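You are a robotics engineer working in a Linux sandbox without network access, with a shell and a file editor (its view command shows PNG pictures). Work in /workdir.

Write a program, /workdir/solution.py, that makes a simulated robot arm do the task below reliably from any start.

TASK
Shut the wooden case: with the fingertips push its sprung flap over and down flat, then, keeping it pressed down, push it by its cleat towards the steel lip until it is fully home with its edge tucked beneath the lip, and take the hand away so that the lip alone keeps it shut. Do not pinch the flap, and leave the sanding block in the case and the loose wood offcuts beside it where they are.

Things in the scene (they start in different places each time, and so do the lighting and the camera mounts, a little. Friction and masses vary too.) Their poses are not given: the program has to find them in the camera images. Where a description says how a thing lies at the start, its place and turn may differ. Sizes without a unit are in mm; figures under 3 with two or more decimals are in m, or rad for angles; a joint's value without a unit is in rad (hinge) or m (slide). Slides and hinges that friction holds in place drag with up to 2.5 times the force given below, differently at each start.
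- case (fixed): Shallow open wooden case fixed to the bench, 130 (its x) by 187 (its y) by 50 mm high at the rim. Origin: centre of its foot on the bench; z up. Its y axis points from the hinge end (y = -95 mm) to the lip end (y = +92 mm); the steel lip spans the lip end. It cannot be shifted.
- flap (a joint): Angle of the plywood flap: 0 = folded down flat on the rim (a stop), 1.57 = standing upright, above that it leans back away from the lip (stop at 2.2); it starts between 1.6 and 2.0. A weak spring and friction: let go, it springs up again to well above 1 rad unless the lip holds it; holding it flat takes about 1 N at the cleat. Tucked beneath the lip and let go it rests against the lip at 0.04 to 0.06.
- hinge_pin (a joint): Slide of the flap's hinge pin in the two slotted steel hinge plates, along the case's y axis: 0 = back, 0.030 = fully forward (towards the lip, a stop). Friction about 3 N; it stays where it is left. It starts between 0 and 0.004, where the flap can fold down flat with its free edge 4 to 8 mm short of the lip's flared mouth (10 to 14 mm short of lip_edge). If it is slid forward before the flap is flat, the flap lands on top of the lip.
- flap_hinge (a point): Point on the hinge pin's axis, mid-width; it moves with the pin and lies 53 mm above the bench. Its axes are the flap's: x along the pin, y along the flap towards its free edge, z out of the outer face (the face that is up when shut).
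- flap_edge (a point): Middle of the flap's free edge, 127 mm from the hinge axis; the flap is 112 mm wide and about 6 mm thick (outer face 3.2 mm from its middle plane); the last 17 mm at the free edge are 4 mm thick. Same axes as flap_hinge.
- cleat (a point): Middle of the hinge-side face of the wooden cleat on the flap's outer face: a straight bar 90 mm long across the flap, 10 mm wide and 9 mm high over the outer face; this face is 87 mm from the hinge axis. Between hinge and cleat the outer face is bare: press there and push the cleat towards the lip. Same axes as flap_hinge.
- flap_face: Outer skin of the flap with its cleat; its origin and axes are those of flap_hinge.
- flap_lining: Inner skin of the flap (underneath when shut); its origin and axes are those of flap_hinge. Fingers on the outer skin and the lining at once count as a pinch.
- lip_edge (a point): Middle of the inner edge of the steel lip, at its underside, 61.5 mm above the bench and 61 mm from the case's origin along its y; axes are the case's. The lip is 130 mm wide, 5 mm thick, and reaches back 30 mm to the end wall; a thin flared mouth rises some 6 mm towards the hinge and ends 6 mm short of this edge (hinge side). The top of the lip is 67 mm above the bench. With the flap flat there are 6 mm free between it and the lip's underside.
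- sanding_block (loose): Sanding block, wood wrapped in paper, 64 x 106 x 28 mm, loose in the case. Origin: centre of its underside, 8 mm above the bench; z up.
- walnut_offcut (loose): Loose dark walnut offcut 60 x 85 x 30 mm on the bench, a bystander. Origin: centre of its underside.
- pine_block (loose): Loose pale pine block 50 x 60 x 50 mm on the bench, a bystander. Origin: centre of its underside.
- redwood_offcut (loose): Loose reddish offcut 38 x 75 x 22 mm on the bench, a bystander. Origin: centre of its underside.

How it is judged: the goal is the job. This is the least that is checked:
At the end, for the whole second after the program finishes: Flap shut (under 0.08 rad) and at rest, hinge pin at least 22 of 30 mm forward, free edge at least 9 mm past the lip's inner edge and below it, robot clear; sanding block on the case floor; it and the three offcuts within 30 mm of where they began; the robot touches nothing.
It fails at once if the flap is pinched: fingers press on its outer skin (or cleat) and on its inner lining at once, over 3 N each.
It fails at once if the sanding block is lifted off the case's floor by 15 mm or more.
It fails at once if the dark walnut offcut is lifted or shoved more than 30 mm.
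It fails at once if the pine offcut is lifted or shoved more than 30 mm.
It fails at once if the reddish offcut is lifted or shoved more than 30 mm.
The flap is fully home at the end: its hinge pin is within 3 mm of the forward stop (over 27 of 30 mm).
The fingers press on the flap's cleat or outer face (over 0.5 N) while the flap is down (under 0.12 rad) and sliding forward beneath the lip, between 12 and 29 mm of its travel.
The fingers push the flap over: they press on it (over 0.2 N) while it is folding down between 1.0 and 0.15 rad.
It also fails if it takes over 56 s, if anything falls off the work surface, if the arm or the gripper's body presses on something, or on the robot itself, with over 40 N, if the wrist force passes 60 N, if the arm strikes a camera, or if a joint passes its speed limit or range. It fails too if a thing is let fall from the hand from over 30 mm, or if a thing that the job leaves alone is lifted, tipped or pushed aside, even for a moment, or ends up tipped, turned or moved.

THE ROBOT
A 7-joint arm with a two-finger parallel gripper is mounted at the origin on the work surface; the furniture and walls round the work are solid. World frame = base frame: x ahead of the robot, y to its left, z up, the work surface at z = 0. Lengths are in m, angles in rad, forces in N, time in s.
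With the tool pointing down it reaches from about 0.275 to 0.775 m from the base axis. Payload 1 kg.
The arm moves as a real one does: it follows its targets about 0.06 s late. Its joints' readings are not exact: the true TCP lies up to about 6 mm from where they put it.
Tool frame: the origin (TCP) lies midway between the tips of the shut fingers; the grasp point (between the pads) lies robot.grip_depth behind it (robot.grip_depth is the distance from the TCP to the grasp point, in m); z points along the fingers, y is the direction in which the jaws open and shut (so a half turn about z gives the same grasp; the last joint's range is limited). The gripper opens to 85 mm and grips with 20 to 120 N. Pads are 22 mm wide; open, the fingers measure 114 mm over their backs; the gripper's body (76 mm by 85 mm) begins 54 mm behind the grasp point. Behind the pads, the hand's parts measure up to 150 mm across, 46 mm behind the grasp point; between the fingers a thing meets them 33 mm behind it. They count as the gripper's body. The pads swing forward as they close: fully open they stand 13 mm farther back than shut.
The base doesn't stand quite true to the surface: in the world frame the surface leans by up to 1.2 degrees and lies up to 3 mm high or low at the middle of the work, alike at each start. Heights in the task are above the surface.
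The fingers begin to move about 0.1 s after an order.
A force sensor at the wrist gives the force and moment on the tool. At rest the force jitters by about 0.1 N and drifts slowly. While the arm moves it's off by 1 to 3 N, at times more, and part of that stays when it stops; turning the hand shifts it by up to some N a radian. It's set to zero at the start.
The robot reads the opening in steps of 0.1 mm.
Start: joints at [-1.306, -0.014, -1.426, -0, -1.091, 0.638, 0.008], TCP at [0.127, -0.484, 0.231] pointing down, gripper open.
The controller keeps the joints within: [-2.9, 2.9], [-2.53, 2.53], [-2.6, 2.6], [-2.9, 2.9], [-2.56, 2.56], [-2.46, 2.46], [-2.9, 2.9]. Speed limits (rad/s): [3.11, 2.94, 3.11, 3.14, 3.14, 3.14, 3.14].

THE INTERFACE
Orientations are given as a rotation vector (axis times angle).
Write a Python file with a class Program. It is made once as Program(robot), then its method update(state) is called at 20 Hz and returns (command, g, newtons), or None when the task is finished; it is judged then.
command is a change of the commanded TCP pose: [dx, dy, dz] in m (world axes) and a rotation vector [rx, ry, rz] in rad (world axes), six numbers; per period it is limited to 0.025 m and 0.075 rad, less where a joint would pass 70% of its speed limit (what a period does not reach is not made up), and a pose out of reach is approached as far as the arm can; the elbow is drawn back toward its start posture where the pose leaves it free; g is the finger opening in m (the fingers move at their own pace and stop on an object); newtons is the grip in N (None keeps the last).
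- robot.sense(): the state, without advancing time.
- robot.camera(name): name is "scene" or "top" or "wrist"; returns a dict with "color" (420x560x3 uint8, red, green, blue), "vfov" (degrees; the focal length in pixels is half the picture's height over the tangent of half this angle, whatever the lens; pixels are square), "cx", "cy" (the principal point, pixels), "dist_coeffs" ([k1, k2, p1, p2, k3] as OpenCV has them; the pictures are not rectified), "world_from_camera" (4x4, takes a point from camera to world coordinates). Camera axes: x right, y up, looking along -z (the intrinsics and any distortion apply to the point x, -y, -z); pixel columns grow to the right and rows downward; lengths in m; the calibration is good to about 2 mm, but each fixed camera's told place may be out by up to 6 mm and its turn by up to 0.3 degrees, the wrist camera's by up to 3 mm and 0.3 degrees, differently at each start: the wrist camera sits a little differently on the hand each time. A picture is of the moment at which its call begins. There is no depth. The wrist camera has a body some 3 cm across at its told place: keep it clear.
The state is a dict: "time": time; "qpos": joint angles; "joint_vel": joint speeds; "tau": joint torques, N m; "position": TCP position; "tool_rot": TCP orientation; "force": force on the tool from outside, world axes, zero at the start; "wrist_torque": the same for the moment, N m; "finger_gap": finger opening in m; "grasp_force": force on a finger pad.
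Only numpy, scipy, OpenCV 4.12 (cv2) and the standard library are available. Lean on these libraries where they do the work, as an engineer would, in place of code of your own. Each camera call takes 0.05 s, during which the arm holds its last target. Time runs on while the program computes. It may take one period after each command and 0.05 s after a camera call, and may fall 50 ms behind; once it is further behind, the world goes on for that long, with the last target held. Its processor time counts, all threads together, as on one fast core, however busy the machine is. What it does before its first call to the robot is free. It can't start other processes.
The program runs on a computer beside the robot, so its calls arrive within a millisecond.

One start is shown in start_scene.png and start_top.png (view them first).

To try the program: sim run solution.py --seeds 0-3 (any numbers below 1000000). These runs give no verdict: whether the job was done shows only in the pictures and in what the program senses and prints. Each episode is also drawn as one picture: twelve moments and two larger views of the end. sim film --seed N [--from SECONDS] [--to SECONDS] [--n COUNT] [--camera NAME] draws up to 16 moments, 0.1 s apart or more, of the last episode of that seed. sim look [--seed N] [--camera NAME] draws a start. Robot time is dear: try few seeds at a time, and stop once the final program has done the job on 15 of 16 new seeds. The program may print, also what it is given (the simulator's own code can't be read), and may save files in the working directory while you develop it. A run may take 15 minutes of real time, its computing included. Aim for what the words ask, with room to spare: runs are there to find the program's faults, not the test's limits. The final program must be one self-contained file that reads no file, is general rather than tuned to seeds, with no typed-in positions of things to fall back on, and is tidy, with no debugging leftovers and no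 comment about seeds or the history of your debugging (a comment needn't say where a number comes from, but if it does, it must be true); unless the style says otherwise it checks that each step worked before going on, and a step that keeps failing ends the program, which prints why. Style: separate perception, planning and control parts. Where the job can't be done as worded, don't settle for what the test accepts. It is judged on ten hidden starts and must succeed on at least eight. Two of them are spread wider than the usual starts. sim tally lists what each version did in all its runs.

View /workdir/start_scene.png

View /workdir/start_top.png

```bash
cd /workdir; ls -la; sim --help; nproc; python3 -c "import sys,scipy,cv2;print(sys.version,scipy.__version__,cv2.__version__)"
```

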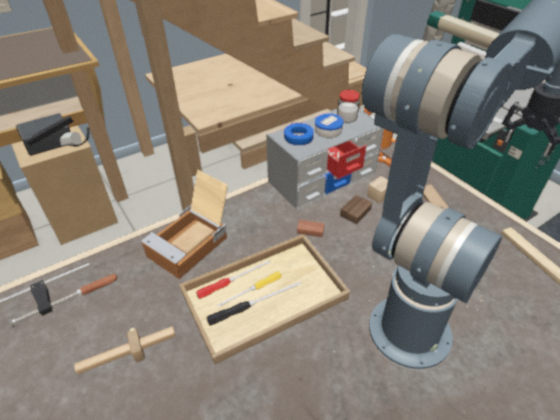

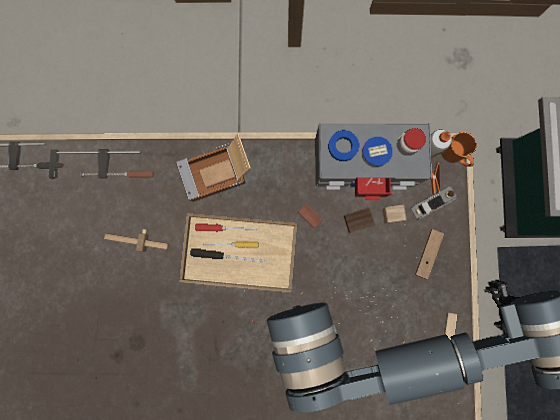

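```text
total 672
drwxr-xr-x  3 agent agent   4096 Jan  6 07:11 .
drwxr-xr-x 23 root  root    4096 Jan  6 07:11 ..
drwxr-xr-x  2 agent agent   4096 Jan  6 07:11 pics
-rw-r--r--  1 agent agent 358577 Jan  1  1970 start_scene.png
-rw-r--r--  1 agent agent 313225 Jan  1  1970 start_top.png
usage: sim [-h] {run,look,film,tally} ...

positional arguments:
  {run,look,film,tally}

options:
  -h, --help            show this help message and exit
4
3.13.15 (main, Aug  5 2026, 12:25:43) [GCC 15.3.0] 1.16.1 4.12.0
```

```bash
cd /workdir; sim run --help; sim look --help; sim film --help; mkdir -p data; cat > probe0.py <<'E'
import numpy as np, pickle, time, os
class Program:
    def __init__(s, robot):
        s.r=robot
        print([a for a in dir(robot) if not a.startswith('_')], robot.grip_depth)
        d={n:robot.camera(n) for n in ('scene','top','wrist')}
        d['state']=robot.sense()
        pickle.dump(d,open('data/s_%d.pkl'%time.time_ns(),'wb'))
        np.set_printoptions(precision=4,suppress=True)
        for n in ('scene','top','wrist'): print(n,{k:v for k,v in d[n].items() if k!='color'})
        print(d['state'])
    def update(s,st): return None
E
sim run probe0.py --seeds 0-1; ls pics data
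```

```text
usage: sim run [-h] [--seeds SEEDS] [--film] program

positional arguments:
  program

options:
  -h, --help     show this help message and exit
  --seeds SEEDS
  --film
usage: sim look [-h] [--seed SEED] [--camera CAMERA]

options:
  -h, --help       show this help message and exit
  --seed SEED
  --camera CAMERA
usage: sim film [-h] [--seed SEED] [--from START] [--to STOP] [--n N]
                [--camera CAMERA]

options:
  -h, --help       show this help message and exit
  --seed SEED
  --from START
  --to STOP
  --n N
  --camera CAMERA
seed 0: ran (1.45 s)
  peaks (forces smoothed over 0.04 s; joint_speed as a share of its limit): {'wrist_N': 0.02, 'joint_speed': 0.0}
  printed:
    ['IKError', 'camera', 'grip_depth', 'sense'] 0.0187
    scene {'vfov': 52.44176754518504, 'cx': 282.20379155109345, 'cy': 209.1503292529227, 'dist_coeffs': array([0.0286, 0.    , 0.    , 0.    , 0.    ]), 'world_from_camera': array([[-0.5738,  0.536 , -0.6192, -0.3002],
           [-0.8182, -0.4084,  0.4048,  0.513 ],
           [-0.0359,  0.7389,  0.6729,  0.8791],
           [ 0.    ,  0.    ,  0.    ,  1.    ]])}
    top {'vfov': 51.17749623583764, 'cx': 281.3720327666217, 'cy': 206.90322328001386, 'dist_coeffs': array([-0.0466,  0.    ,  0.    ,  0.    ,  0.    ]), 'world_from_camera': array([[ 0.0027,  0.9937, -0.112 ,  0.2839],
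           [-1.    ,  0.0019, -0.0076,  0.0781],
           [-0.0074,  0.112 ,  0.9937,  1.4313],
           [ 0.    ,  0.    ,  0.    ,  1.    ]])}
    wrist {'vfov': 61.20299976862059, 'cx': 283.2189663866837, 'cy': 215.96456896621032, 'dist_coeffs': array([0.0036, 0.    , 0.    , 0.    , 0.    ]), 'world_from_camera': array([[-0.9672,  0.2429,  0.0745,  0.1368],
           [-0.2541, -0.9243, -0.2848, -0.5589],
           [-0.0003, -0.2944,  0.9557,  0.3735],
           [ 0.    ,  0.    ,  0.    ,  1.    ]])}
    {'time': 0.15, 'qpos': array([-1.3064, -0.0138, -1.4268,  0.0001, -1.0915,  0.6384,  0.0076]), 'joint_vel': array([-0.0015,  0.0005, -0.0004, -0.0002, -0.0005, -0.0013, -0.0009]), 'tau': array([ -0.4245, -36.033 ,  29.0004,  -1.3682,   2.0412,  -0.0588,
             0.0076]), 'position': array([ 0.1269, -0.4833,  0.2307]), 'tool_rot': array([-2.4869,  1.9182,  0.0016]), 'force': array([-0.0199,  0.0868, -0.0649]), 'wrist_torque': array([ 0.0106,  0.0046, -0.0012]), 'grasp_force': 0.0, 'finger_gap': 0.0854}
seed 1: ran (1.45 s)
  peaks (forces smoothed over 0.04 s; joint_speed as a share of its limit): {'wrist_N': 0.02, 'joint_speed': 0.0}
  printed:
    ['IKError', 'camera', 'grip_depth', 'sense'] 0.0187
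    scene {'vfov': 52.44176754518504, 'cx': 282.20379155109345, 'cy': 209.1503292529227, 'dist_coeffs': array([0.0286, 0.    , 0.    , 0.    , 0.    ]), 'world_from_camera': array([[-0.5359,  0.557 , -0.6344, -0.284 ],
           [-0.8441, -0.3706,  0.3875,  0.5313],
           [-0.0193,  0.7432,  0.6688,  0.8822],
           [ 0.    ,  0.    ,  0.    ,  1.    ]])}
    top {'vfov': 51.17749623583764, 'cx': 281.3720327666217, 'cy': 206.90322328001386, 'dist_coeffs': array([-0.0466,  0.    ,  0.    ,  0.    ,  0.    ]), 'world_from_camera': array([[-0.0193,  0.996 , -0.0875,  0.2837],
           [-0.9998, -0.0196, -0.0026,  0.0674],
           [-0.0043,  0.0874,  0.9962,  1.4267],
           [ 0.    ,  0.    ,  0.    ,  1.    ]])}
    wrist {'vfov': 61.20299976862059, 'cx': 283.2189663866837, 'cy': 215.96456896621032, 'dist_coeffs': array([0.0036, 0.    , 0.    , 0.    , 0.    ]), 'world_from_camera': array([[-0.9672,  0.2429,  0.0745,  0.1368],
           [-0.2541, -0.9243, -0.2848, -0.5589],
           [-0.0003, -0.2944,  0.9557,  0.3735],
           [ 0.    ,  0.    ,  0.    ,  1.    ]])}
    {'time': 0.15, 'qpos': array([-1.3064, -0.0138, -1.4268,  0.0001, -1.0915,  0.6384,  0.0076]), 'joint_vel': array([ 0.0006, -0.0025, -0.0002,  0.0001,  0.0008,  0.0007,  0.0011]), 'tau': array([ -0.4169, -36.0397,  28.9633,  -1.3722,   2.    ,   0.0017,
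             0.0237]), 'position': array([ 0.1269, -0.4833,  0.2307]), 'tool_rot': array([-2.4869,  1.9182,  0.0016]), 'force': array([ 0.0809, -0.0096, -0.0013]), 'wrist_torque': array([-0.0046, -0.0012, -0.0069]), 'grasp_force': 0.0, 'finger_gap': 0.0854}
2 run
data:
s_1799219527678942008.pkl
s_1799219527689561287.pkl

pics:
```

```bash
cd /workdir; for s in 2 3 4 5 6 7 8 9 10 11 12 13; do sim look --seed $s --camera top; done; sim look --seed 2 --camera wrist; sim look --seed 2 --camera scene; ls pics . ; sim tally
```

```text
picture: /workdir/pics/look_1.png
picture: /workdir/pics/look_2.png
picture: /workdir/pics/look_3.png
picture: /workdir/pics/look_4.png
picture: /workdir/pics/look_5.png
picture: /workdir/pics/look_6.png
picture: /workdir/pics/look_7.png
picture: /workdir/pics/look_8.png
picture: /workdir/pics/look_9.png
picture: /workdir/pics/look_10.png
picture: /workdir/pics/look_11.png
picture: /workdir/pics/look_12.png
picture: /workdir/pics/look_13.png
picture: /workdir/pics/look_14.png
.:
data
pics
probe0.py
start_scene.png
start_top.png

pics:
look_1.png
look_10.png
look_11.png
look_12.png
look_13.png
look_14.png
look_2.png
look_3.png
look_4.png
look_5.png
look_6.png
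look_7.png
look_8.png
look_9.png
version 1, probe0.py: 2 runs, on seeds 0-1; peak wrist force 0 N, highest fall 0 mm, largest shift of a thing to be left alone 0 mm
The program as it stands hasn't run.
```

```bash
cd /workdir; python3 -c "
import cv2,numpy as np
im=[cv2.imread('pics/look_%d.png'%i) for i in range(1,13)]
print(im[0].shape)
im=[cv2.resize(i[90:330,60:480],None,fx=1.2,fy=1.2) for i in im]
cv2.imwrite('m.png',np.vstack([np.hstack(im[i:i+3]) for i in range(0,12,3)]))
"
```

View /workdir/m.png

View /workdir/pics/look_13.png

```text
(420, 560, 3)
```

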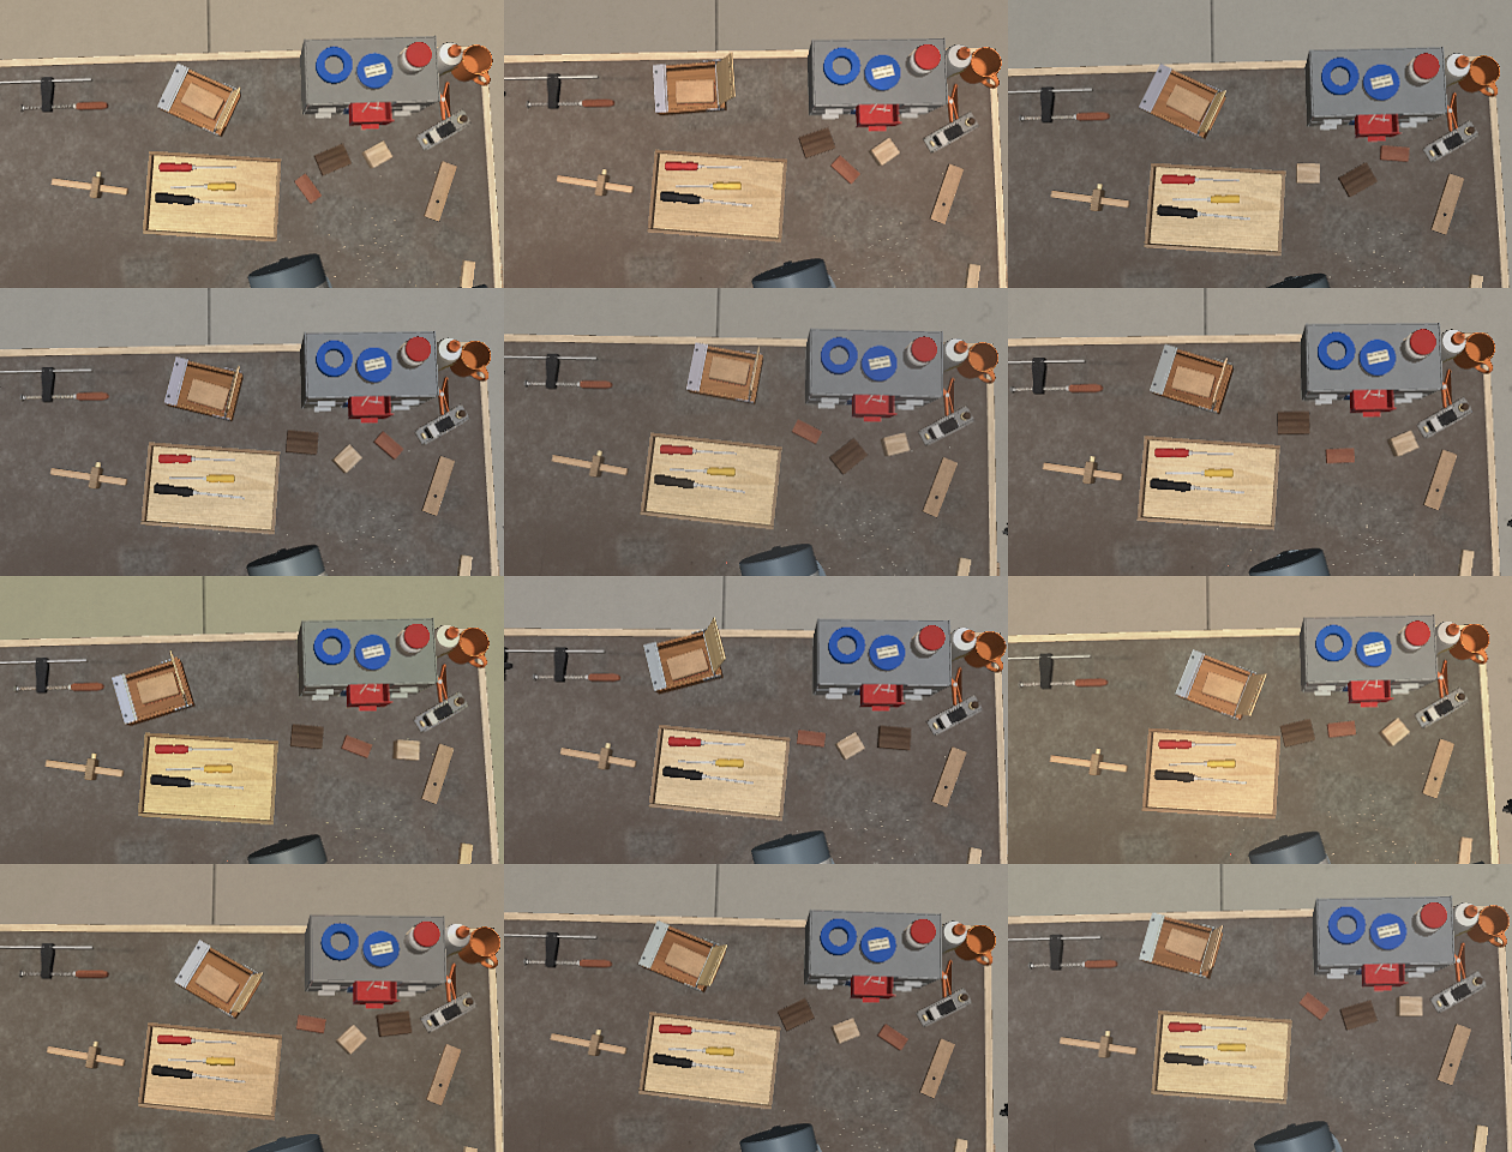

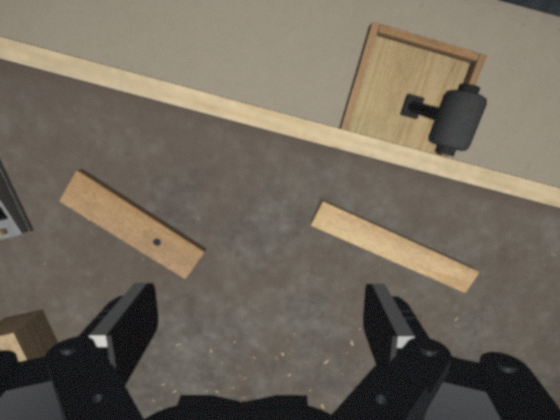

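```bash
cd /workdir; rm data/*; cat > probe1.py <<'E'
import numpy as np, pickle, time, os
from scipy.spatial.transform import Rotation as R
def ori(az,tilt=0):
    return R.from_euler('z',az)*R.from_euler('y',-tilt)*R.from_euler('x',np.pi)
class Program:
    def __init__(s, robot):
        s.r=robot; s.g=s.run(); s.log=[]; s.d={}
    def move(s,p,r,T):
        p0,r0=s.p.copy(),s.R; n=int(T*20); dr=(r*r0.inv()).as_rotvec()
        for i in range(1,n+1):
            u=i/n; u=u*u*(3-2*u)
            yield from s.step(p0+u*(np.array(p)-p0),R.from_rotvec(u*dr)*r0)
    def step(s,p,r):
        c=np.r_[p-s.p,(r*s.R.inv()).as_rotvec()]; s.p,s.R=p,r
        yield c,0.0,None
    def run(s):
        st=s.st; s.p=st['position'].copy(); s.R=R.from_rotvec(st['tool_rot'])
        s.d['top']=s.r.camera('top'); s.d['scene']=s.r.camera('scene')
        a0=np.arctan2(s.p[1],s.p[0]); z0=s.p[2]
        for i in range(1,81):
            u=i/80; u=u*u*(3-2*u); a=a0+u*(0.45-a0)
            yield from s.step(np.array([.5*np.cos(a),.5*np.sin(a),z0+min(1,3*u)*(0.33-z0)]),ori(a))
        for k,(p,r) in enumerate([([.57,.28,.26],ori(np.pi/2)),([.57,.33,.22],ori(np.pi/2)),([.57,.16,.25],ori(np.pi/2,.6))]):
            yield from s.move(p,r,2)
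            yield from s.move(p,r,.5)
            s.d['w%d'%k]=s.r.camera('wrist'); s.d['st%d'%k]=s.st; print(s.st['qpos'].round(2),s.st['position'].round(4),s.st['force'].round(2))
        s.d['scene2']=s.r.camera('scene');s.d['top2']=s.r.camera('top')
        s.d['log']=s.log
        pickle.dump(s.d,open('data/p_%d.pkl'%time.time_ns(),'wb'))
    def update(s,st):
        s.st=st; s.log.append(st); return next(s.g,None)
E
sim run probe1.py --seeds 2-3; ls data pics
```

```text
seed 2: ran (13.15 s)
  peaks (forces smoothed over 0.04 s; joint_speed as a share of its limit): {'wrist_N': 0.99, 'joint_speed': 0.26}
  printed:
    [ 0.46  0.39 -0.96  0.   -0.9   0.9  -1.11] [0.5701 0.2791 0.2593] [-2.01  0.43 -0.33]
    [ 0.53  0.47 -0.95  0.   -0.85  0.88 -1.04] [0.57   0.3297 0.2205] [-1.46  0.45 -0.17]
    [-0.14  0.2  -1.31  0.6  -0.99  0.71 -1.65] [0.5697 0.1594 0.2502] [-1.61  0.41  0.19]
seed 3: ran (13.15 s)
  peaks (forces smoothed over 0.04 s; joint_speed as a share of its limit): {'wrist_N': 0.99, 'joint_speed': 0.26}
  printed:
    [ 0.46  0.39 -0.96  0.   -0.9   0.9  -1.11] [0.5701 0.2792 0.2593] [-1.39 -0.99  0.16]
    [ 0.53  0.47 -0.95  0.   -0.85  0.88 -1.04] [0.57   0.3297 0.2205] [-1.39 -1.09 -0.59]
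    [-0.14  0.2  -1.31  0.6  -0.99  0.71 -1.65] [0.5697 0.1594 0.2502] [-1.53 -1.2  -0.85]
seed 2 drawn, picture: /workdir/pics/film_4_2.png
seed 3 drawn, picture: /workdir/pics/film_4_3.png
2 run
data:
p_1799219674942521925.pkl
p_1799219675155070990.pkl

pics:
film_4_2.png
film_4_3.png
look_1.png
look_10.png
look_11.png
look_12.png
look_13.png
look_14.png
look_2.png
look_3.png
look_4.png
look_5.png
look_6.png
look_7.png
look_8.png
look_9.png
```

```bash
cd /workdir; python3 -c "
import cv2,numpy as np,pickle,glob
D=[pickle.load(open(f,'rb')) for f in sorted(glob.glob('data/p_*'))]
cv2.imwrite('m.png',np.vstack([np.hstack([d[k]['color'] for k in ('w0','w1','w2')]) for d in D])[...,::-1])
"
```

View /workdir/m.png

View /workdir/pics/film_4_3.png

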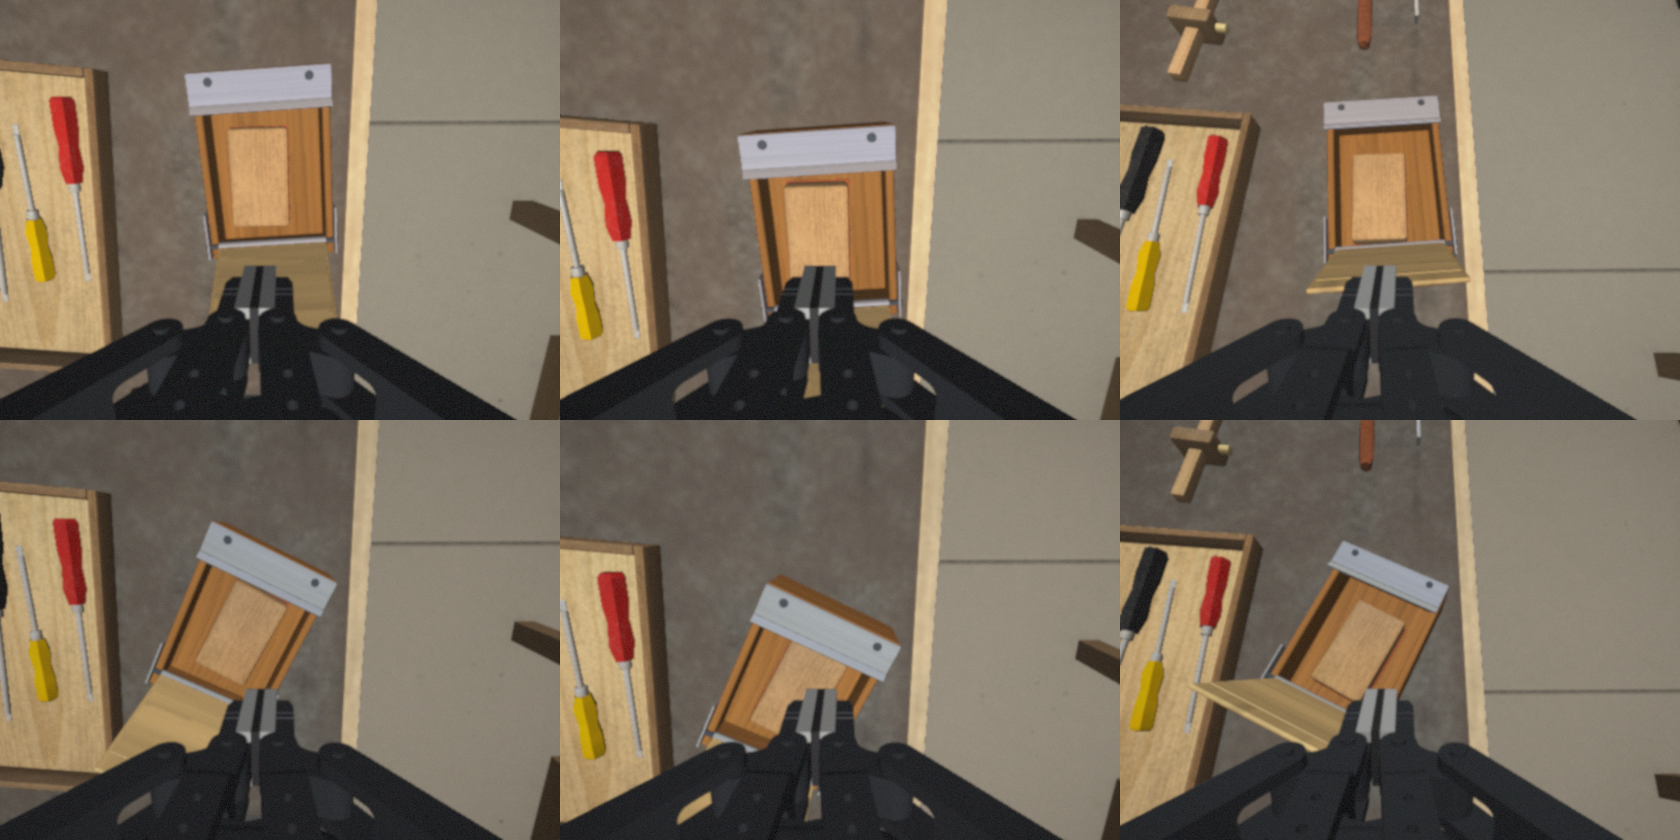

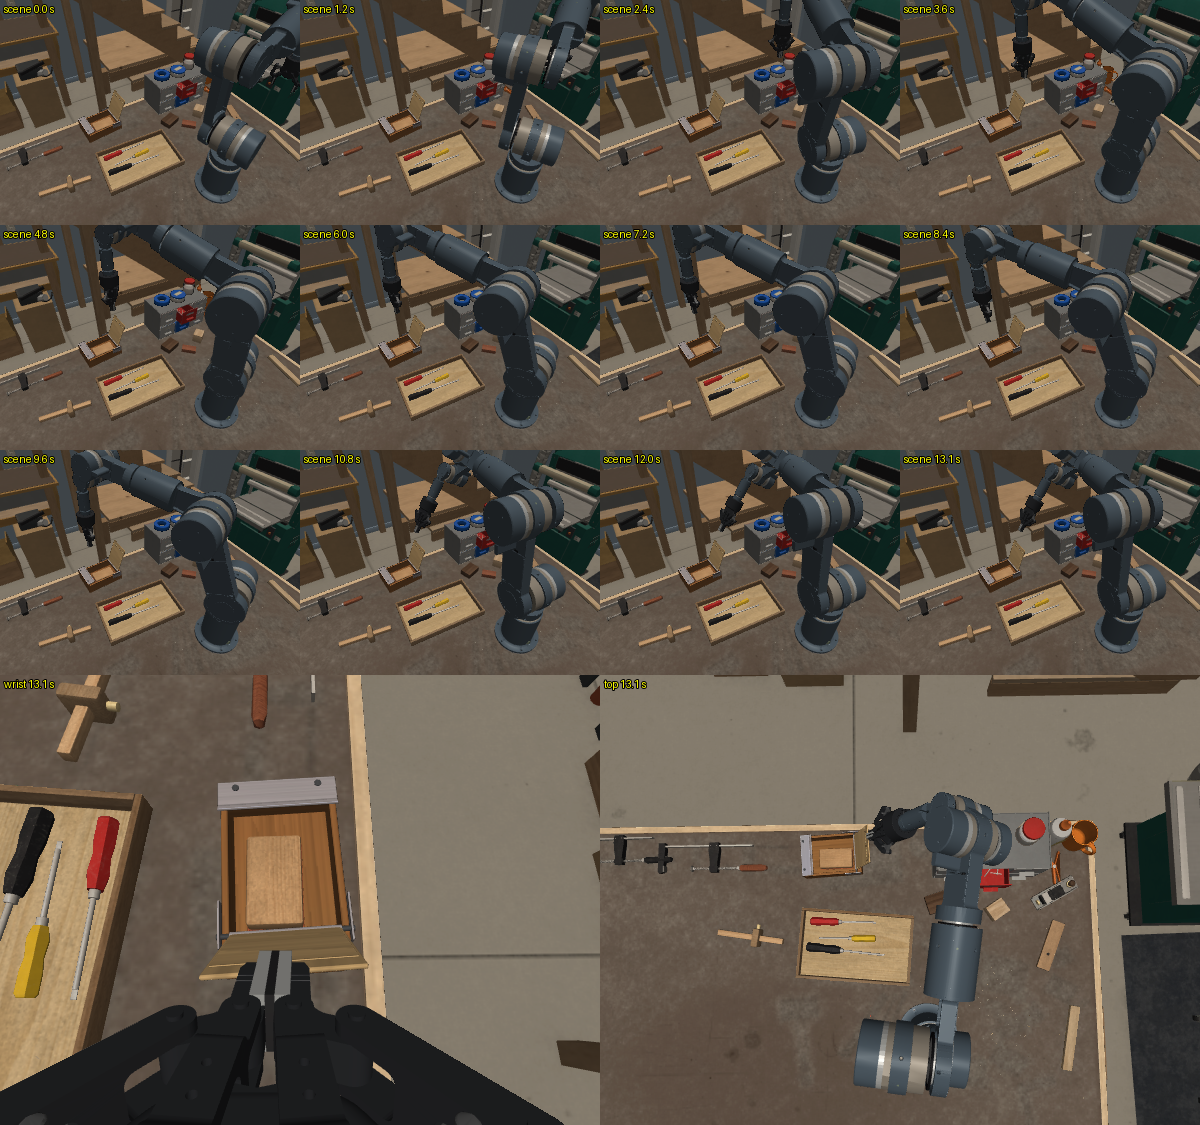

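```bash
cd /workdir; python3 -c "
import cv2,numpy as np,pickle,glob
D=[pickle.load(open(f,'rb')) for f in sorted(glob.glob('data/p_*'))]
z=lambda a,f:cv2.resize(a,None,fx=f,fy=f,interpolation=cv2.INTER_CUBIC)
a=np.hstack([z(D[0]['w0']['color'][50:330,160:360],3),z(D[0]['w2']['color'][50:330,170:370],3)])
b=np.hstack([z(D[1]['top']['color'][120:210,165:265],6),z(D[0]['top']['color'][120:210,165:265],6)])
cv2.imwrite('m.png',np.vstack([a,b])[...,::-1])
cv2.imwrite('m2.png',np.vstack([z(d['scene']['color'][70:290,110:420],3) for d in D])[...,::-1])
"
```

View /workdir/m.png

View /workdir/m2.png

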